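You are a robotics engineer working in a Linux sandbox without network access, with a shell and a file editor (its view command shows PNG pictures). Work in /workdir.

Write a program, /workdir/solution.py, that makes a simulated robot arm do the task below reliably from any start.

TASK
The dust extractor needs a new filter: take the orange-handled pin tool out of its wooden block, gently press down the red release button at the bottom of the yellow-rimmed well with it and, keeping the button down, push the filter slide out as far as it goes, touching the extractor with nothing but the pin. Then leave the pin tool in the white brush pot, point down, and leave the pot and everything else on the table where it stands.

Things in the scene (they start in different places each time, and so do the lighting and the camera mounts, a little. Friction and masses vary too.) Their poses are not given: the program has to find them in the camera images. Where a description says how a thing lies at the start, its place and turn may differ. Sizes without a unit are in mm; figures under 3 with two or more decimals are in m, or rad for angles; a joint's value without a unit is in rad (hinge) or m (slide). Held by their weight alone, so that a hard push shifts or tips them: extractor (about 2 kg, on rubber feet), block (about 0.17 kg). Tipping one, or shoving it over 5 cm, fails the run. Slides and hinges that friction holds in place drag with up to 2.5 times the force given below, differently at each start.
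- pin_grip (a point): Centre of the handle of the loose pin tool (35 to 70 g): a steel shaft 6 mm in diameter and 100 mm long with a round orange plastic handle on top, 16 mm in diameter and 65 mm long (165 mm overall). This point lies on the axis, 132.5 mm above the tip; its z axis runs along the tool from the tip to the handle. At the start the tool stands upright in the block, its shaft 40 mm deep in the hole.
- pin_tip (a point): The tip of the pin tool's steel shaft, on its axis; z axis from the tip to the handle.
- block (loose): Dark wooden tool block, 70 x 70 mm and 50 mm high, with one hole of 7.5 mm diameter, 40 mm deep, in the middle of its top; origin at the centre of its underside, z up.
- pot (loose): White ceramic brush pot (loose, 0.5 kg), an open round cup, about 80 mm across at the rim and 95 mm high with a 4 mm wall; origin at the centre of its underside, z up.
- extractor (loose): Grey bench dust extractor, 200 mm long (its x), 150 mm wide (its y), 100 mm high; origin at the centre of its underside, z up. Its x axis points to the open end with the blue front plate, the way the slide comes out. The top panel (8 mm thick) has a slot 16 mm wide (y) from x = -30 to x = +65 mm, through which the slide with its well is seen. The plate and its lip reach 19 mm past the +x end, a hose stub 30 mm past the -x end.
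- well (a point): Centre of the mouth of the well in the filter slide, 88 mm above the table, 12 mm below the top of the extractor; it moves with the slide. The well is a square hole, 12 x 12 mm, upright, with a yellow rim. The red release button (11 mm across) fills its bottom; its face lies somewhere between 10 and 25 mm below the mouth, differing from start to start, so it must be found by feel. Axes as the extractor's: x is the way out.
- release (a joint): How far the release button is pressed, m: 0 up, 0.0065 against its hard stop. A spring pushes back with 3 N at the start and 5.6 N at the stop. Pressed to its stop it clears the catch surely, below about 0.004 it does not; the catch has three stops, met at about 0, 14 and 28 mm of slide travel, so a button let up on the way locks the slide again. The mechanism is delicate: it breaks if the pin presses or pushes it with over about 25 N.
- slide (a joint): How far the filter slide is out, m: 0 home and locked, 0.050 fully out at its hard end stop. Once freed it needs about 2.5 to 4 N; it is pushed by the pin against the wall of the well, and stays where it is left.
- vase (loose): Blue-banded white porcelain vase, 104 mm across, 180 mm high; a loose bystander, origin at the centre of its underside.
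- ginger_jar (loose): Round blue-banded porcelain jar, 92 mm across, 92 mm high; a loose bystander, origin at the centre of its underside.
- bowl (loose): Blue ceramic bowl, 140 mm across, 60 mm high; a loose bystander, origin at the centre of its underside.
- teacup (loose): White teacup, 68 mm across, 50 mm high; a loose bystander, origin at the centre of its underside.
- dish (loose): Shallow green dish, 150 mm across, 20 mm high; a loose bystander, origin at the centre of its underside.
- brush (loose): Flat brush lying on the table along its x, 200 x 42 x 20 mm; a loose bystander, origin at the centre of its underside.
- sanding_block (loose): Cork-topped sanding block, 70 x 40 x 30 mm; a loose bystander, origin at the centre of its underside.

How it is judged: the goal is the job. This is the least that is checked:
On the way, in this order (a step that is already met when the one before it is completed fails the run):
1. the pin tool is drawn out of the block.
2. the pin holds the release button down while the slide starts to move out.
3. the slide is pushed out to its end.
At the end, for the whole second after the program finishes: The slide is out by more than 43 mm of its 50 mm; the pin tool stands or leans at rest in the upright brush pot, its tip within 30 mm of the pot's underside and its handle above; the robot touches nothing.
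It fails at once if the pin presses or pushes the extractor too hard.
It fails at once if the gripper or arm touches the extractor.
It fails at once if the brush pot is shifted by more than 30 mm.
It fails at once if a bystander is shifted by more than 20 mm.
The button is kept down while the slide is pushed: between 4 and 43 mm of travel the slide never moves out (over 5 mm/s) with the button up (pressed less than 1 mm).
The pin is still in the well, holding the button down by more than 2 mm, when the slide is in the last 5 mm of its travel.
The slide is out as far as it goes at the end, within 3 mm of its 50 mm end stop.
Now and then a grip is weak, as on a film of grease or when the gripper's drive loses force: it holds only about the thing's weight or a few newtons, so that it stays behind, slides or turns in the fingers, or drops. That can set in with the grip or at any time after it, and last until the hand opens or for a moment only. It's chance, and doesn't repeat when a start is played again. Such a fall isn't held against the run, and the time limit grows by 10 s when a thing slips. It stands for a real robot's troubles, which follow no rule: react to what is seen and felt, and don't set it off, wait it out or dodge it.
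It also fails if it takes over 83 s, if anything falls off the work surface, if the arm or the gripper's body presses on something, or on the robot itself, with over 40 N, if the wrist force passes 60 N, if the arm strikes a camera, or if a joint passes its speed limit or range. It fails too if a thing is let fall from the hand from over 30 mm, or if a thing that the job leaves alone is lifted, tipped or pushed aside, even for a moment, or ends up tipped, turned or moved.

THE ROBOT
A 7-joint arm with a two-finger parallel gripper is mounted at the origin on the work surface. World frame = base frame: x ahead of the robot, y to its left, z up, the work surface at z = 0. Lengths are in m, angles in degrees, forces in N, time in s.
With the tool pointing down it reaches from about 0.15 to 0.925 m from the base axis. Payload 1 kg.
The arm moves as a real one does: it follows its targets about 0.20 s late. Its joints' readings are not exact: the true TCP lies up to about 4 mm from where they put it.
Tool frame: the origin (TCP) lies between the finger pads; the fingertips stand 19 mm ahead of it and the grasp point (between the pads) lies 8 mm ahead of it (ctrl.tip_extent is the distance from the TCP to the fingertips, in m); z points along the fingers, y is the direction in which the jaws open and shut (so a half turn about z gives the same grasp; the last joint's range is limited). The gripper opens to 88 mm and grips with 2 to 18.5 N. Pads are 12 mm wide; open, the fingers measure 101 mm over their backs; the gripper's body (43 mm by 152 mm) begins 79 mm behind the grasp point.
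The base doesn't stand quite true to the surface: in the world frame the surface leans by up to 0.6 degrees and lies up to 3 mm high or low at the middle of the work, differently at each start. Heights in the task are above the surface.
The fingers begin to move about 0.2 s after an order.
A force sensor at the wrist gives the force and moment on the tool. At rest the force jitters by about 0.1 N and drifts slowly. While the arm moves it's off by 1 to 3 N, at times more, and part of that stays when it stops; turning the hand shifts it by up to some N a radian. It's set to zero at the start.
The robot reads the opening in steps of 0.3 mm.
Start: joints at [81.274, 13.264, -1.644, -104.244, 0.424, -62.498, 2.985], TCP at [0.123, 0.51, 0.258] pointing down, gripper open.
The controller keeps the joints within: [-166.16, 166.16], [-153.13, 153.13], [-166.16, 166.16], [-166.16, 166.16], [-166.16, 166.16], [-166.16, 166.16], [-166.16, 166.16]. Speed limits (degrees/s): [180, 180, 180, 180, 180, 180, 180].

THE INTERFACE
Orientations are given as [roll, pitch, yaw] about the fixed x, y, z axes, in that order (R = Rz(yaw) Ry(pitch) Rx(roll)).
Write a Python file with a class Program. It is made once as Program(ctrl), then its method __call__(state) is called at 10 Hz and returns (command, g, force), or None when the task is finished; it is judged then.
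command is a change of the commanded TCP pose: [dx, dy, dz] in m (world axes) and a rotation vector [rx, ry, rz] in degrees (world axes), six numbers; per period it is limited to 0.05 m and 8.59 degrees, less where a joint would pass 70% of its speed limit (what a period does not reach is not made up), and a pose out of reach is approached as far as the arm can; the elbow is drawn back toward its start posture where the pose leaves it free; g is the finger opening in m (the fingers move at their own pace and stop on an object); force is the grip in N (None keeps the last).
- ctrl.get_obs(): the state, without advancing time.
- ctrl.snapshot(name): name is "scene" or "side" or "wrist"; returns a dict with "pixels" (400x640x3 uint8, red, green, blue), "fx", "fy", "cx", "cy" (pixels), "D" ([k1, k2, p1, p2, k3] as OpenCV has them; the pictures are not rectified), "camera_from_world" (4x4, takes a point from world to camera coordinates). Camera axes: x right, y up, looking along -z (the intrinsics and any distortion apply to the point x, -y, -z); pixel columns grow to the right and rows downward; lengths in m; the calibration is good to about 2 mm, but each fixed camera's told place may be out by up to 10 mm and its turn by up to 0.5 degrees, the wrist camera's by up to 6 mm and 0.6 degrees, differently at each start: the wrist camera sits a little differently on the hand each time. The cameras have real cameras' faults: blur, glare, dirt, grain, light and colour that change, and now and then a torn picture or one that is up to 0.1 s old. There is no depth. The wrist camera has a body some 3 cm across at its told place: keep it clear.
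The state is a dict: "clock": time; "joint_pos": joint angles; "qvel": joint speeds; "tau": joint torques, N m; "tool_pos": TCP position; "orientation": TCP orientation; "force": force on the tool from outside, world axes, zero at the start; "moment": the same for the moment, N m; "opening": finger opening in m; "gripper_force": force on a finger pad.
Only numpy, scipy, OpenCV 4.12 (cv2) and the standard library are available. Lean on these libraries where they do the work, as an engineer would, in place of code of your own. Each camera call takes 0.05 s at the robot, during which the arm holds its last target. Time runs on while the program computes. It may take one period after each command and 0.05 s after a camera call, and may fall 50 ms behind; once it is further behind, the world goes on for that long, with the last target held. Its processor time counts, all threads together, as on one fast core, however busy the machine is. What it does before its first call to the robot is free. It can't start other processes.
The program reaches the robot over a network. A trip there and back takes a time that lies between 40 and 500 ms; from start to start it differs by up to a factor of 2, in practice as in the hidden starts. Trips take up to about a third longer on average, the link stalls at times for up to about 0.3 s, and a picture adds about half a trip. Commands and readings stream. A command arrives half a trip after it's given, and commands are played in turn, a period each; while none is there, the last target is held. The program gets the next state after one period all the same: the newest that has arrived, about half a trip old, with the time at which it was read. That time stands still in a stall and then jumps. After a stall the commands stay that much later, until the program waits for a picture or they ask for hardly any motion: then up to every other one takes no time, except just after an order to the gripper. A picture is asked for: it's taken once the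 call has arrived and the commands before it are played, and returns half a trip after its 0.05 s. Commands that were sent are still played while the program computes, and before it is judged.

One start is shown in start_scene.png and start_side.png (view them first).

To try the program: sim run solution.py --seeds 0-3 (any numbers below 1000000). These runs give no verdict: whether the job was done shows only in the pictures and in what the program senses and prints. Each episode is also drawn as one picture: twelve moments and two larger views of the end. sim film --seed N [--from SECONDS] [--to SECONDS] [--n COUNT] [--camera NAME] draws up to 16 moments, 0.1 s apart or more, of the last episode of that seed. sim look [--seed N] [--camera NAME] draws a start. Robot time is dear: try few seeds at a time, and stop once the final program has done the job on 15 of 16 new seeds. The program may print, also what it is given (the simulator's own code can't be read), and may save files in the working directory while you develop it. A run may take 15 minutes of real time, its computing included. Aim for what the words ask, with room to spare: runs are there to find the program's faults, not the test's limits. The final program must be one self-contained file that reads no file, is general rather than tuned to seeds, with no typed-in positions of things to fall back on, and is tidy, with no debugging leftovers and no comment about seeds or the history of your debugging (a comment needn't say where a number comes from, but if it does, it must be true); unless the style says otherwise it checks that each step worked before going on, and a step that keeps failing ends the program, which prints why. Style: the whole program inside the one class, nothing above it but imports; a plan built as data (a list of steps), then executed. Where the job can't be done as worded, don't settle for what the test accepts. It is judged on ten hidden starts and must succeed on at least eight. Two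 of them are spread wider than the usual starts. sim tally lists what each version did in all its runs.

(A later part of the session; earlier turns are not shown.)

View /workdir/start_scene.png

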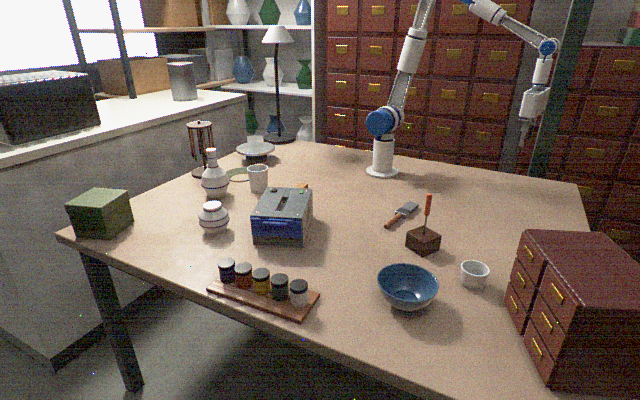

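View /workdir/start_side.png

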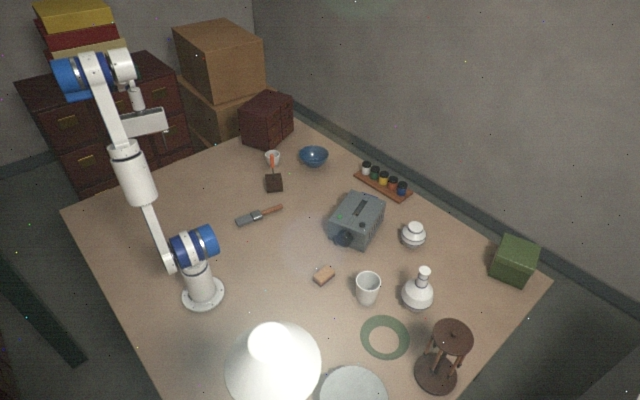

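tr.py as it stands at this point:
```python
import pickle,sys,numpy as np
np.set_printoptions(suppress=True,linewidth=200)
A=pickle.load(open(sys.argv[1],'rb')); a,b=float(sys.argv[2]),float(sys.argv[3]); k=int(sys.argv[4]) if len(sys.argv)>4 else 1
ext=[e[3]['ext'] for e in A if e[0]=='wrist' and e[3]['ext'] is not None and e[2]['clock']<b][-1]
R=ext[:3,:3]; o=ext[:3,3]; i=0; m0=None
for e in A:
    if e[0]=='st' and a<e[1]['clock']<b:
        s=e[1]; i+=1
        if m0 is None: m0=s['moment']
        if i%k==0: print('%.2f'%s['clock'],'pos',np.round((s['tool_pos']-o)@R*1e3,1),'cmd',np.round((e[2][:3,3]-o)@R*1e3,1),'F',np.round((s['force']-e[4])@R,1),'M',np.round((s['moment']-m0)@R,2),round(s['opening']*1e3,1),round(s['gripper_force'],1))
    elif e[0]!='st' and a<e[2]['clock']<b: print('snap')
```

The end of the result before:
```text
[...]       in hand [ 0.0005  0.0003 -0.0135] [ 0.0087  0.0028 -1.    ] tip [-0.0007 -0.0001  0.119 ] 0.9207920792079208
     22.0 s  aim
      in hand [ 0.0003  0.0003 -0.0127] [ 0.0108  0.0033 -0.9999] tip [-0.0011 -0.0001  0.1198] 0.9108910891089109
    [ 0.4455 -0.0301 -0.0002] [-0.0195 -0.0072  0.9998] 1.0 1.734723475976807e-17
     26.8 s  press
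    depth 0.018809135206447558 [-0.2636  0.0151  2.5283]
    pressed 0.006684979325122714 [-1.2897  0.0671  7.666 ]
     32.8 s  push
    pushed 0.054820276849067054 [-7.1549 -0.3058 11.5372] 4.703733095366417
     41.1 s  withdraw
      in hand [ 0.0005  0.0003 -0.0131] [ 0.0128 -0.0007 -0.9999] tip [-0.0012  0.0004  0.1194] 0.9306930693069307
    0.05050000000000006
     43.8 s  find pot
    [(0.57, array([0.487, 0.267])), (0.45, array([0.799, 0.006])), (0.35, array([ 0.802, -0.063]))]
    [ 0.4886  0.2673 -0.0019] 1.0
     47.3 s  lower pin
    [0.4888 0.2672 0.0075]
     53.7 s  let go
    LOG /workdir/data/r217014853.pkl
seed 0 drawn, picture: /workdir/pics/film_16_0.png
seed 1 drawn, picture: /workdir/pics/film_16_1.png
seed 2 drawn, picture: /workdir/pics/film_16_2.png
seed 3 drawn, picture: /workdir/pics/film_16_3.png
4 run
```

```bash
cd /workdir; python3 tr.py data/r217064153.pkl 35 47 2; python3 tr.py data/r217051301.pkl 33 42 2;  python3 tr.py data/r217051301.pkl 0 27 3 | cut -c1-70
```

View /workdir/pics/film_16_0.png

```text
35.17 pos [-11.4  -2.3 197.6] cmd [-11.7  -2.5 191. ] F [-0.  -0.2  0.2] M [-0.   -0.   -0.01] 15.5 18.5
35.38 pos [-11.2  -2.4 195.7] cmd [-11.7  -2.5 188.9] F [-0.4  0.1  2.8] M [ 0.04  0.17 -0.  ] 15.5 18.5
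35.58 pos [-11.1  -2.4 193.3] cmd [-11.7  -2.5 188.2] F [-0.9  0.1  3.7] M [ 0.05  0.23 -0.  ] 15.5 18.5
35.79 pos [-11.1  -2.4 190.9] cmd [-11.7  -2.5 188.2] F [-0.9  0.1  4.8] M [ 0.05  0.24 -0.01] 15.5 18.5
35.97 pos [-11.1  -2.4 189.6] cmd [-11.7  -2.5 188.2] F [-0.9  0.1  5.3] M [0.05 0.23 0.  ] 15.5 18.5
36.18 pos [-11.1  -2.4 189.3] cmd [-11.7  -2.5 188. ] F [-0.9  0.2  6.2] M [ 0.04  0.25 -0.01] 15.5 18.5
36.39 pos [-11.1  -2.4 189.3] cmd [-11.7  -2.5 187.6] F [-0.9  0.1  6.2] M [ 0.05  0.26 -0.01] 15.5 18.5
36.58 pos [-11.1  -2.4 189.3] cmd [-11.7  -2.6 187.2] F [-1.   0.1  6.7] M [ 0.06  0.28 -0.  ] 15.5 18.5
36.78 pos [-11.   -2.5 189.2] cmd [ -8.9  -2.6 187.2] F [-1.3  0.2  8. ] M [ 0.08  0.36 -0.01] 15.5 18.5
36.98 pos [-10.9  -2.5 189.1] cmd [ -6.1  -2.6 187.2] F [-1.7  0.3  9.7] M [ 0.11  0.46 -0.01] 15.5 18.5
37.18 pos [-10.1  -2.7 188.9] cmd [ -3.3  -2.6 187.4] F [-3.1  0.6 12.9] M [ 0.16  0.92 -0.  ] 15.5 18.5
37.38 pos [ -7.6  -3.  188.9] cmd [ -0.5  -2.6 187.5] F [-2.7  0.6 12.5] M [0.15 0.88 0.  ] 15.5 18.5
37.58 pos [ -6.5  -3.2 188.7] cmd [  2.3  -2.5 187.8] F [-5.3  0.3 14.7] M [0.15 1.56 0.  ] 15.8 18.6
37.79 pos [ -4.1  -3.5 188.7] cmd [  5.1  -2.5 188.2] F [-5.5  0.6 14.5] M [ 0.22  1.6  -0.  ] 15.8 18.7
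37.99 pos [ -1.7  -3.8 188.7] cmd [  7.9  -2.5 188.5] F [-5.5  0.8 13.6] M [ 0.25  1.6  -0.  ] 15.8 18.7
38.17 pos [  0.5  -4.1 188.8] cmd [ 10.7  -2.5 188.8] F [-5.6  1.  13.1] M [0.3 1.6 0. ] 15.8 18.7
38.39 pos [  3.2  -4.1 188.8] cmd [ 13.5  -2.5 189. ] F [-5.5  0.3 12.2] M [0.22 1.6  0.  ] 15.8 18.7
38.57 pos [  5.4  -4.  188.8] cmd [ 16.3  -2.5 189.1] F [-5.4  0.3 11.4] M [0.19 1.6  0.01] 15.8 18.7
38.78 pos [  8.2  -4.  188.8] cmd [ 19.1  -2.5 189.2] F [-5.5  0.4 11.1] M [0.15 1.6  0.01] 15.8 18.7
38.92 pos [ 10.   -3.9 188.9] cmd [ 21.9  -2.5 189.2] F [-5.6  0.4 10.6] M [0.13 1.6  0.  ] 15.8 18.7
39.18 pos [ 13.6  -3.8 188.9] cmd [ 24.7  -2.5 189.3] F [-5.4  0.3 10.6] M [0.08 1.59 0.  ] 15.8 18.7
39.39 pos [ 15.   -3.8 188.9] cmd [ 27.5  -2.5 189.3] F [-5.6  0.3 10.3] M [0.06 1.6  0.01] 15.8 18.6
39.58 pos [ 16.9  -3.7 188.9] cmd [ 30.3  -2.5 189.3] F [-5.5 -0.  10.1] M [0.03 1.6  0.  ] 15.8 18.7
39.78 pos [ 19.6  -3.7 188.9] cmd [ 33.1  -2.5 189.3] F [-5.6  0.  10. ] M [ 0.    1.59 -0.  ] 15.8 18.7
39.98 pos [ 22.4  -3.6 188.9] cmd [ 35.9  -2.5 189.3] F [-5.8 -0.3  9.7] M [-0.02  1.6  -0.  ] 15.8 18.7
40.19 pos [ 25.3  -3.6 188.9] cmd [ 38.7  -2.5 189.3] F [-5.6 -0.2  9.8] M [-0.04  1.59 -0.  ] 15.8 18.7
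40.39 pos [ 28.1  -3.6 188.9] cmd [ 39.7  -2.5 189.3] F [-5.6 -0.1 10. ] M [-0.03  1.6  -0.  ] 15.8 18.6
40.59 pos [ 30.9  -3.6 188.9] cmd [ 40.7  -2.5 189.3] F [-5.6 -0.3  9.6] M [-0.04  1.59  0.  ] 15.8 18.7
40.77 pos [ 33.4  -3.6 188.9] cmd [ 41.7  -2.5 189.3] F [-5.4 -0.1  9.7] M [-0.04  1.58  0.01] 15.8 18.6
40.99 pos [ 35.2  -3.6 188.9] cmd [ 42.7  -2.5 189.3] F [-5.3 -0.3  9.8] M [-0.03  1.58  0.  ] 15.8 18.6
41.18 pos [ 36.2  -3.6 188.9] cmd [ 43.7  -2.5 189.3] F [-5.3 -0.4  9.6] M [-0.04  1.57  0.01] 15.8 18.6
41.39 pos [ 37.2  -3.6 188.9] cmd [ 44.7  -2.5 189.3] F [-5.5 -0.2  9.8] M [-0.04  1.58  0.  ] 15.8 18.6
41.59 pos [ 38.2  -3.6 188.9] cmd [ 45.7  -2.5 189.3] F [-5.6 -0.2  9.7] M [-0.04  1.57 -0.  ] 15.8 18.6
41.79 pos [ 39.2  -3.6 188.9] cmd [ 46.7  -2.5 189.3] F [-5.7 -0.2  9.9] M [-0.04  1.58  0.  ] 15.8 18.6
41.99 pos [ 40.2  -3.6 188.9] cmd [ 47.7  -2.5 189.3] F [-5.5 -0.1  9.7] M [-0.03  1.57 -0.01] 15.8 18.6
42.18 pos [ 41.2  -3.7 188.9] cmd [ 48.7  -2.5 189.3] F [-5.5 -0.3  9.7] M [-0.03  1.58  0.  ] 15.8 18.6
42.38 pos [ 42.2  -3.7 188.9] cmd [ 49.7  -2.5 189.3] F [-5.5 -0.2  9.8] M [-0.03  1.57  0.  ] 15.8 18.6
42.59 pos [ 43.2  -3.7 188.9] cmd [ 50.7  -2.5 189.3] F [-5.5 -0.1  9.6] M [-0.03  1.57 -0.01] 15.8 18.6
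42.77 pos [ 44.1  -3.7 188.9] cmd [ 51.7  -2.5 189.3] F [-5.6 -0.3  9.3] M [-0.04  1.57  0.01] 15.8 18.6
42.98 pos [ 44.7  -3.7 188.9] cmd [ 52.7  -2.5 189.3] F [-6.6 -0.1 10.4] M [-0.01  1.84 -0.  ] 15.8 18.7
43.19 pos [ 45.2  -3.8 188.9] cmd [ 53.7  -2.5 189.4] F [-7.4  0.1 11.3] M [0.01 2.06 0.01] 15.8 18.8
43.37 pos [ 45.8  -3.9 188.8] cmd [ 53.7  -2.5 189.4] F [-7.8 -0.  12. ] M [ 0.02  2.21 -0.  ] 16.0 18.9
snap
43.59 pos [ 46.5  -4.1 188.8] cmd [ 53.4  -2.5 189.4] F [-8.4 -0.1 12.4] M [0.01 2.37 0.01] 16.0 19.0
44.19 pos [ 47.3  -4.2 188.8] cmd [ 51.7  -2.5 189.4] F [-8.9 -0.3 12.7] M [ 0.   2.5 -0. ] 16.3 19.2
44.39 pos [ 47.3  -4.2 188.8] cmd [ 48.3  -2.5 189.4] F [-8.8 -0.3 12.6] M [0.01 2.51 0.01] 16.3 19.2
44.60 pos [ 47.1  -4.2 188.7] cmd [ 44.8  -2.5 189.4] F [-8.4 -0.2 13.1] M [0.   2.45 0.01] 16.3 19.2
44.77 pos [ 45.6  -4.  188.8] cmd [ 41.5  -2.5 189.4] F [-7.2 -0.2 11.7] M [0.02 2.08 0.  ] 15.8 18.8
45.00 pos [ 43.8  -3.7 189. ] cmd [ 39.7  -2.5 189.4] F [-4.1 -0.7  8.8] M [-0.1   1.21  0.01] 15.5 18.6
45.19 pos [ 42.6  -3.4 189.2] cmd [ 39.5  -2.5 189.4] F [-1.5 -0.6  6.4] M [-0.17  0.45 -0.01] 15.5 18.5
45.39 pos [ 41.4  -3.1 189.5] cmd [ 39.5  -2.5 189.4] F [ 0.3 -0.6  5.2] M [-0.13 -0.02 -0.  ] 15.5 18.5
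45.60 pos [ 40.6  -2.9 190.2] cmd [ 39.5  -2.5 193.2] F [ 1.  -0.6  4.7] M [-0.09 -0.25 -0.  ] 15.5 18.5
45.80 pos [ 40.4  -2.4 190.3] cmd [ 39.4  -2.5 204.7] F [ 1.  -0.7  4.6] M [-0.13 -0.31 -0.01] 15.5 18.5
45.96 pos [ 39.6  -2.1 191.1] cmd [ 39.3  -2.4 223.7] F [ 1.1 -0.6  4.4] M [-0.11 -0.28 -0.01] 15.5 18.5
46.19 pos [ 37.3  -1.5 198.3] cmd [ 39.2  -2.3 245.6] F [-0.2 -0.2 -0.5] M [ 0.  0. -0.] 15.5 18.5
46.40 pos [ 38.6  -1.7 215.5] cmd [ 39.2  -2.2 260.9] F [ 0.2  0.5 -0.5] M [-0.   -0.01  0.  ] 15.5 18.5
46.59 pos [ 39.5  -2.  236.5] cmd [ 39.1  -2.2 268.5] F [-0.4  0.3  0.1] M [-0.    0.   -0.01] 15.5 18.5
46.80 pos [ 39.6  -2.1 255.2] cmd [ 39.6   1.2 269.4] F [ 0.  -0.5  0.1] M [-0.01 -0.01 -0.01] 15.5 18.5
33.19 pos [-11.1  -1.2 184.2] cmd [-11.5  -1.4 182.5] F [-0.4  0.2  5.3] M [ 0.01 -0.   -0.01] 15.5 18.5
33.40 pos [-11.   -1.2 183.7] cmd [-11.5  -1.4 182.5] F [-0.8  0.1  7. ] M [0.01 0.07 0.01] 15.5 18.5
33.60 pos [-11.   -1.1 183.7] cmd [-11.5  -1.4 182.1] F [-0.7  0.   7.2] M [-0.01  0.08 -0.  ] 15.5 18.5
33.80 pos [-11.   -1.1 183.7] cmd [-10.1  -1.4 181.9] F [-0.7  0.1  7.5] M [-0.01  0.09  0.  ] 15.5 18.5
34.01 pos [-10.8  -1.1 183.6] cmd [ -7.3  -1.4 181.9] F [-1.  -0.1  8.7] M [-0.03  0.15  0.  ] 15.5 18.5
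34.21 pos [-10.4  -0.9 183.4] cmd [ -4.5  -1.4 182. ] F [-2.  -0.4 11.6] M [-0.11  0.41  0.  ] 15.5 18.5
34.39 pos [ -8.9  -0.6 183.3] cmd [ -1.7  -1.4 182.2] F [-2.8 -0.9 12.8] M [-0.22  0.68  0.01] 15.5 18.5
34.60 pos [ -6.1  -0.6 183.4] cmd [  1.1  -1.4 182.5] F [-2.8 -0.9 12.7] M [-0.23  0.69  0.01] 15.5 18.5
34.81 pos [ -3.9  -0.6 183.4] cmd [  3.9  -1.4 182.6] F [-2.8 -0.5 12.3] M [-0.22  0.68  0.01] 15.5 18.5
35.01 pos [ -1.5  -0.6 183.4] cmd [  6.7  -1.4 182.8] F [-2.8 -0.6 11.3] M [-0.2   0.69  0.01] 15.5 18.5
35.20 pos [  1.   -0.7 183.4] cmd [  9.5  -1.4 182.9] F [-3.1 -0.5 11. ] M [-0.17  0.69  0.  ] 15.5 18.5
35.39 pos [  3.6  -0.6 183.4] cmd [ 12.3  -1.4 182.9] F [-2.9 -0.1 10.4] M [-0.03  0.68 -0.  ] 15.5 18.5
35.61 pos [  6.5  -0.7 183.4] cmd [ 15.1  -1.4 182.9] F [-2.9 -0.2  9.9] M [-0.    0.66  0.01] 15.5 18.5
35.81 pos [  9.3  -0.8 183.4] cmd [ 17.9  -1.4 182.9] F [-2.9  0.4  9.6] M [0.04 0.67 0.01] 15.5 18.5
36.01 pos [ 12.2  -1.  183.4] cmd [ 20.7  -1.4 182.9] F [-2.9  0.3  9.8] M [0.09 0.67 0.01] 15.5 18.5
36.19 pos [ 14.8  -1.1 183.4] cmd [ 23.5  -1.4 182.9] F [-3.   0.5  9.4] M [0.14 0.66 0.  ] 15.5 18.5
36.40 pos [ 17.8  -1.3 183.4] cmd [ 26.3  -1.4 182.9] F [-3.   0.8  8.9] M [ 0.18  0.66 -0.  ] 15.5 18.5
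36.61 pos [ 20.6  -1.3 183.4] cmd [ 29.1  -1.4 182.9] F [-3.   0.6  9.1] M [ 0.16  0.67 -0.  ] 15.5 18.5
36.78 pos [ 23.1  -1.3 183.4] cmd [ 31.9  -1.4 182.9] F [-3.1  0.5  9.1] M [0.15 0.66 0.  ] 15.5 18.5
37.01 pos [ 26.2  -1.3 183.4] cmd [ 34.7  -1.4 182.9] F [-2.7  0.7  9. ] M [0.15 0.66 0.  ] 15.5 18.5
37.21 pos [ 29.   -1.3 183.4] cmd [ 37.5  -1.4 182.9] F [-2.6  0.3  9.1] M [ 0.14  0.66 -0.  ] 15.5 18.5
37.41 pos [ 31.8  -1.3 183.3] cmd [ 39.4  -1.4 182.9] F [-2.7  0.5  9.1] M [0.13 0.66 0.01] 15.5 18.5
37.61 pos [ 34.5  -1.3 183.3] cmd [ 40.4  -1.4 182.9] F [-2.8  0.3  8.8] M [0.13 0.66 0.01] 15.5 18.5
37.81 pos [ 37.   -1.3 183.3] cmd [ 41.4  -1.4 182.9] F [-2.9  0.3  9.1] M [0.11 0.65 0.  ] 15.5 18.5
37.99 pos [ 38.2  -1.3 183.3] cmd [ 42.4  -1.4 182.9] F [-2.8  0.4  8.9] M [ 0.12  0.64 -0.  ] 15.5 18.5
38.18 pos [ 39.2  -1.3 183.3] cmd [ 43.4  -1.4 182.9] F [-2.8  0.2  9. ] M [0.1  0.64 0.01] 15.5 18.5
38.41 pos [ 40.3  -1.3 183.3] cmd [ 44.4  -1.4 182.9] F [-2.6  0.2  9. ] M [0.11 0.64 0.  ] 15.5 18.5
38.61 pos [ 41.3  -1.4 183.3] cmd [ 45.4  -1.4 182.9] F [-2.8  0.3  8.8] M [0.1  0.64 0.01] 15.5 18.5
38.81 pos [ 42.3  -1.4 183.3] cmd [ 46.4  -1.4 182.9] F [-2.8  0.4  8.8] M [ 0.1   0.64 -0.  ] 15.5 18.5
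39.00 pos [ 42.9  -1.3 183.3] cmd [ 47.4  -1.4 182.9] F [-3.7  0.4  9.7] M [0.1  0.87 0.  ] 15.5 18.5
39.20 pos [ 43.3  -1.3 183.2] cmd [ 47.9  -1.4 182.9] F [-4.9  0.4 10.6] M [0.09 1.17 0.  ] 15.5 18.6
39.41 pos [ 43.7  -1.2 183.2] cmd [ 47.9  -1.4 182.9] F [-5.8  0.4 11.8] M [0.07 1.46 0.01] 15.5 18.6
snap
39.94 pos [ 44.1  -1.1 183.1] cmd [ 47.   -1.4 182.9] F [-6.7  0.3 12.7] M [0.03 1.69 0.01] 15.8 18.6
40.15 pos [ 44.2  -1.1 183.1] cmd [ 44.6  -1.4 182.9] F [-6.8  0.2 12.8] M [0.03 1.7  0.  ] 15.8 18.6
40.33 pos [ 44.1  -1.  183.1] cmd [ 41.5  -1.4 182.9] F [-6.6  0.2 12.7] M [0.   1.69 0.01] 15.8 18.6
40.54 pos [ 43.5  -1.3 183.1] cmd [ 39.8  -1.4 182.9] F [-4.9  0.7 11.8] M [ 0.16  1.22 -0.  ] 15.5 18.6
40.75 pos [ 42.3  -1.5 183.3] cmd [ 39.6  -1.4 182.9] F [-2.2  0.6  9.1] M [0.18 0.46 0.  ] 15.5 18.5
40.94 pos [ 41.5  -1.8 183.4] cmd [ 39.6  -1.4 182.9] F [-1.2  0.3  8.1] M [ 0.08  0.12 -0.  ] 15.5 18.5
41.13 pos [ 41.2  -1.9 183.4] cmd [ 39.6  -1.4 186.7] F [-0.9  0.4  7.9] M [0.1  0.03 0.01] 15.5 18.5
41.35 pos [ 41.1  -2.  183.4] cmd [ 39.7  -1.4 198.1] F [-0.7  0.4  6.9] M [ 0.12  0.01 -0.  ] 15.5 18.5
41.52 pos [ 40.3  -2.5 184.7] cmd [ 39.8  -1.3 217.2] F [0.5 0.6 4.4] M [ 0.21 -0.35  0.  ] 15.5 18.5
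41.73 pos [ 38.   -2.7 193.3] cmd [ 39.8  -1.3 239.1] F [-0.1  0.  -0.1] M [ 0.03 -0.17  0.  ] 15.5 18.5
41.93 pos [ 39.1  -1.8 211.2] cmd [ 39.9  -1.2 254.3] F [ 0.4 -0.1  0.2] M [ 0.03 -0.18 -0.  ] 15.5 18.5
snap
snap
snap
0.97 pos [-598.4  283.2  253.1] cmd [-530.1  240.7  276.3] F [-0.1 -0.
1.27 pos [-565.6  262.9  264.9] cmd [-427.7  177.   311.4] F [-0.1  0.
1.57 pos [-475.   208.5  297.2] cmd [-325.3  113.3  346.5] F [2.2 0.8 
1.88 pos [-373.   145.5  332. ] cmd [-223.    49.5  381.7] F [5.6 0.6 
2.17 pos [-273.8   83.6  364.5] cmd [-137.6   -3.5  410.9] F [ 6.9 -0.
2.48 pos [-175.8   21.8  397.3] cmd [-120.6  -14.2  416.8] F [ 8.8 -2.
2.78 pos [-125.9  -13.   414.6] cmd [-120.6  -14.2  416.8] F [10.5 -2.
3.08 pos [-121.   -15.3  416.7] cmd [-120.6  -14.2  416.8] F [10.1 -2.
3.38 pos [-120.4  -14.2  417.6] cmd [-120.6  -14.2  416.8] F [10.  -3.
3.68 pos [-120.3  -14.   417.7] cmd [-120.6  -14.2  416.8] F [ 9.9 -3.
3.98 pos [-120.5  -14.1  417.3] cmd [-120.6  -14.2  416.8] F [ 9.9 -3.
snap
4.27 pos [-120.5  -14.2  417.2] cmd [-119.2  -15.1  414.2] F [ 9.9 -3.
5.01 pos [-120.4  -13.9  416.7] cmd [-98.2 -28.6 374.6] F [10.1 -3.1  
5.30 pos [-109.3  -20.7  395.8] cmd [-64.5 -50.3 311.4] F [ 9.8 -2.   
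5.60 pos [-80.9 -39.4 340.1] cmd [-32.3 -71.1 250.8] F [ 7.2 -0.4  2.3
5.89 pos [-48.8 -59.1 279.9] cmd [-19.6 -79.2 227. ] F [ 5.4 -0.2  1.5
6.21 pos [-23.7 -76.2 235. ] cmd [-19.6 -79.2 227. ] F [2.7 0.2 0.1] M
6.49 pos [-19.8 -78.9 227.4] cmd [-19.6 -79.2 227. ] F [ 2.2  0.6 -0.1
6.81 pos [-19.6 -79.1 227.3] cmd [-19.6 -79.2 227. ] F [2.3 0.6 0. ] M
7.11 pos [-19.6 -79.2 227.4] cmd [-19.6 -79.2 227. ] F [2.1 0.7 0. ] M
7.41 pos [-19.6 -79.2 227.4] cmd [-19.6 -79.2 227. ] F [2.1 0.6 0.1] M
7.69 pos [-19.6 -79.2 227.4] cmd [-19.6 -79.2 227. ] F [2.2 0.9 0. ] M
snap
8.25 pos [-19.5 -79.2 227.4] cmd [-19.2 -72.2 227. ] F [2.2 0.7 0.1] M
8.55 pos [-19.7 -76.9 227.3] cmd [-18.  -54.3 226.9] F [ 2.9  0.6 -0.1
8.87 pos [-19.1 -64.7 227.4] cmd [-16.8 -35.7 226.8] F [ 5.   0.1 -0.6
9.17 pos [-17.8 -46.4 227.3] cmd [-15.6 -17.  226.7] F [ 8.5 -1.  -0.2
9.45 pos [-16.8 -28.  227.2] cmd [-14.4   1.6 226.6] F [10.5 -3.2  0.5
9.76 pos [-15.8  -8.1 227. ] cmd [-13.1  20.3 226.5] F [12.  -6.4  0.1
10.06 pos [-14.6  10.5 226.9] cmd [-11.9  38.9 226.4] F [11.4 -9.1  0.
10.36 pos [-13.4  29.2 226.8] cmd [-10.7  57.6 226.3] F [ 10.6 -13.4  
10.67 pos [-12.1  48.3 226.7] cmd [ -9.9  69.2 226.2] F [  8.5 -15.4  
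10.97 pos [-11.1  64.3 226.5] cmd [ -9.9  70.  226.2] F [  5.2 -16.   
11.25 pos [-10.5  69.  226.5] cmd [ -9.9  70.  226.2] F [  4.1 -16.5  
11.55 pos [ -9.4  70.4 226.5] cmd [ -9.9  70.  226.2] F [  4.  -16.5  
11.87 pos [ -9.7  70.1 226.7] cmd [ -9.9  70.  226.2] F [  4.1 -16.6  
12.15 pos [ -9.8  70.  226.7] cmd [ -9.9  70.  226.2] F [  4.2 -16.4  
12.43 pos [ -9.8  70.  226.6] cmd [ -9.9  70.  226.2] F [  4.1 -16.4  
snap
13.11 pos [ -9.8  70.  226.6] cmd [  5.8  54.6 226. ] F [  4.2 -16.4  
13.40 pos [ -4.7  63.8 226.7] cmd [ 84.  -22.3 225. ] F [  3.8 -16.3  
13.71 pos [ 50.4  13.3 226.3] cmd [ 177.9 -114.5  223.7] F [  3.3 -16.
13.99 pos [136.4 -70.  225.3] cmd [ 256.2 -191.4  222.6] F [  3.  -16.
14.31 pos [ 227.9 -163.   224. ] cmd [ 271.8 -206.8  222.4] F [  3.4 -
14.58 pos [ 266.1 -202.9  222.7] cmd [ 271.8 -206.8  222.4] F [  4.  -
14.89 pos [ 271.4 -205.9  222.5] cmd [ 271.8 -206.8  222.4] F [  3.7 -
15.21 pos [ 272.5 -206.4  222.9] cmd [ 271.8 -206.8  222.4] F [  3.6 -
15.51 pos [ 272.  -206.8  222.8] cmd [ 271.8 -206.8  222.4] F [  3.6 -
15.81 pos [ 271.9 -206.8  222.8] cmd [ 271.8 -206.8  222.4] F [  3.7 -
snap
16.09 pos [ 271.9 -206.8  222.8] cmd [ 272.3 -209.4  220.8] F [  3.6 -
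16.68 pos [ 272.  -207.   222.7] cmd [ 277.2 -235.6  204.2] F [  3.5 -
16.97 pos [ 274.9 -221.7  214.6] cmd [ 277.7 -238.2  195.3] F [  3.6 -
17.26 pos [ 277.5 -237.4  202.6] cmd [ 277.7 -238.4  159.2] F [  3.7 -
17.57 pos [ 278.  -237.9  181. ] cmd [ 277.6 -238.5  132.1] F [  3.  -
17.87 pos [ 277.5 -238.3  144.7] cmd [ 277.6 -238.5  130.3] F [  3.6 -
snap
18.18 pos [ 277.8 -238.5  131.7] cmd [ 277.6 -238.5  130.3] F [  3.7 -
18.84 pos [ 277.7 -238.5  130.6] cmd [ 277.6 -238.5  130.3] F [  3.6 -
19.12 pos [ 277.7 -238.5  130.2] cmd [ 277.6 -238.5  130.3] F [  3.8 -
19.43 pos [ 277.7 -238.5  130.2] cmd [ 277.6 -238.5  141.8] F [  3.7 -
19.74 pos [ 276.6 -238.4  134. ] cmd [ 277.7 -238.3  176. ] F [  3.7 -
20.03 pos [ 277.4 -238.4  157.7] cmd [ 277.7 -238.   228.1] F [  3.6 -
20.32 pos [ 278.1 -238.2  201.2] cmd [ 277.8 -237.8  270. ] F [  3.8 -
20.63 pos [ 278.3 -237.9  251.6] cmd [ 277.8 -237.7  289.1] F [  4.  -
20.94 pos [ 278.  -237.7  281.7] cmd [ 277.8 -237.7  290.3] F [  3.6 -
snap
21.23 pos [ 277.8 -237.7  289.8] cmd [ 274.8 -234.8  290.1] F [  3.8 -
21.83 pos [ 277.5 -237.6  291.4] cmd [ 229.6 -191.4  285.9] F [  4.  -
22.12 pos [ 251.8 -211.4  288.4] cmd [ 157.3 -122.   279.2] F [  4.3 -
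22.41 pos [ 195.4 -156.5  284.1] cmd [ 84.9 -52.5 272.6] F [  2.9 -16.
22.72 pos [ 152.6 -117.3  279.2] cmd [ 15.6  14.  266.2] F [  3.8 -17.
23.03 pos [ 78.6 -45.  272.8] cmd [-11.5  40.1 263.7] F [  3.  -16.7  
23.31 pos [ 18.3  12.6 267.3] cmd [-11.5  40.1 263.7] F [  2.9 -16.4  
23.61 pos [ -9.   38.4 264.6] cmd [-11.5  40.1 263.7] F [  3.7 -16.3  
23.92 pos [-11.3  39.7 264.3] cmd [-11.5  40.1 263.7] F [  3.7 -16.7  
24.06 pos [-11.8  39.5 264.3] cmd [-11.5  40.1 263.7] F [  3.7 -16.6  
24.50 pos [-11.5  40.  264. ] cmd [-11.5  40.1 263.7] F [  3.8 -16.7  
24.82 pos [-11.4  40.  264. ] cmd [-11.5  40.1 263.7] F [  3.7 -16.5  
snap
25.61 pos [-11.4  40.1 264.1] cmd [-11.6  28.5 253. ] F [  3.8 -16.6  
25.78 pos [-10.4  39.2 263.5] cmd [-11.7   4.1 230.4] F [  3.6 -16.2  
26.19 pos [-11.5  19.7 244.7] cmd [-11.8  -1.1 225.7] F [  3.5 -16.6  
26.48 pos [-11.8   2.9 229.7] cmd [-11.8  -1.1 225.7] F [  3.7 -16.8  
26.77 pos [-11.3  -1.3 226.4] cmd [-11.8  -1.1 225.7] F [  3.6 -16.6  
26.92 pos [-11.3  -1.6 226.2] cmd [-11.9  -0.9 224.3] F [0. 0. 0.] M [
```

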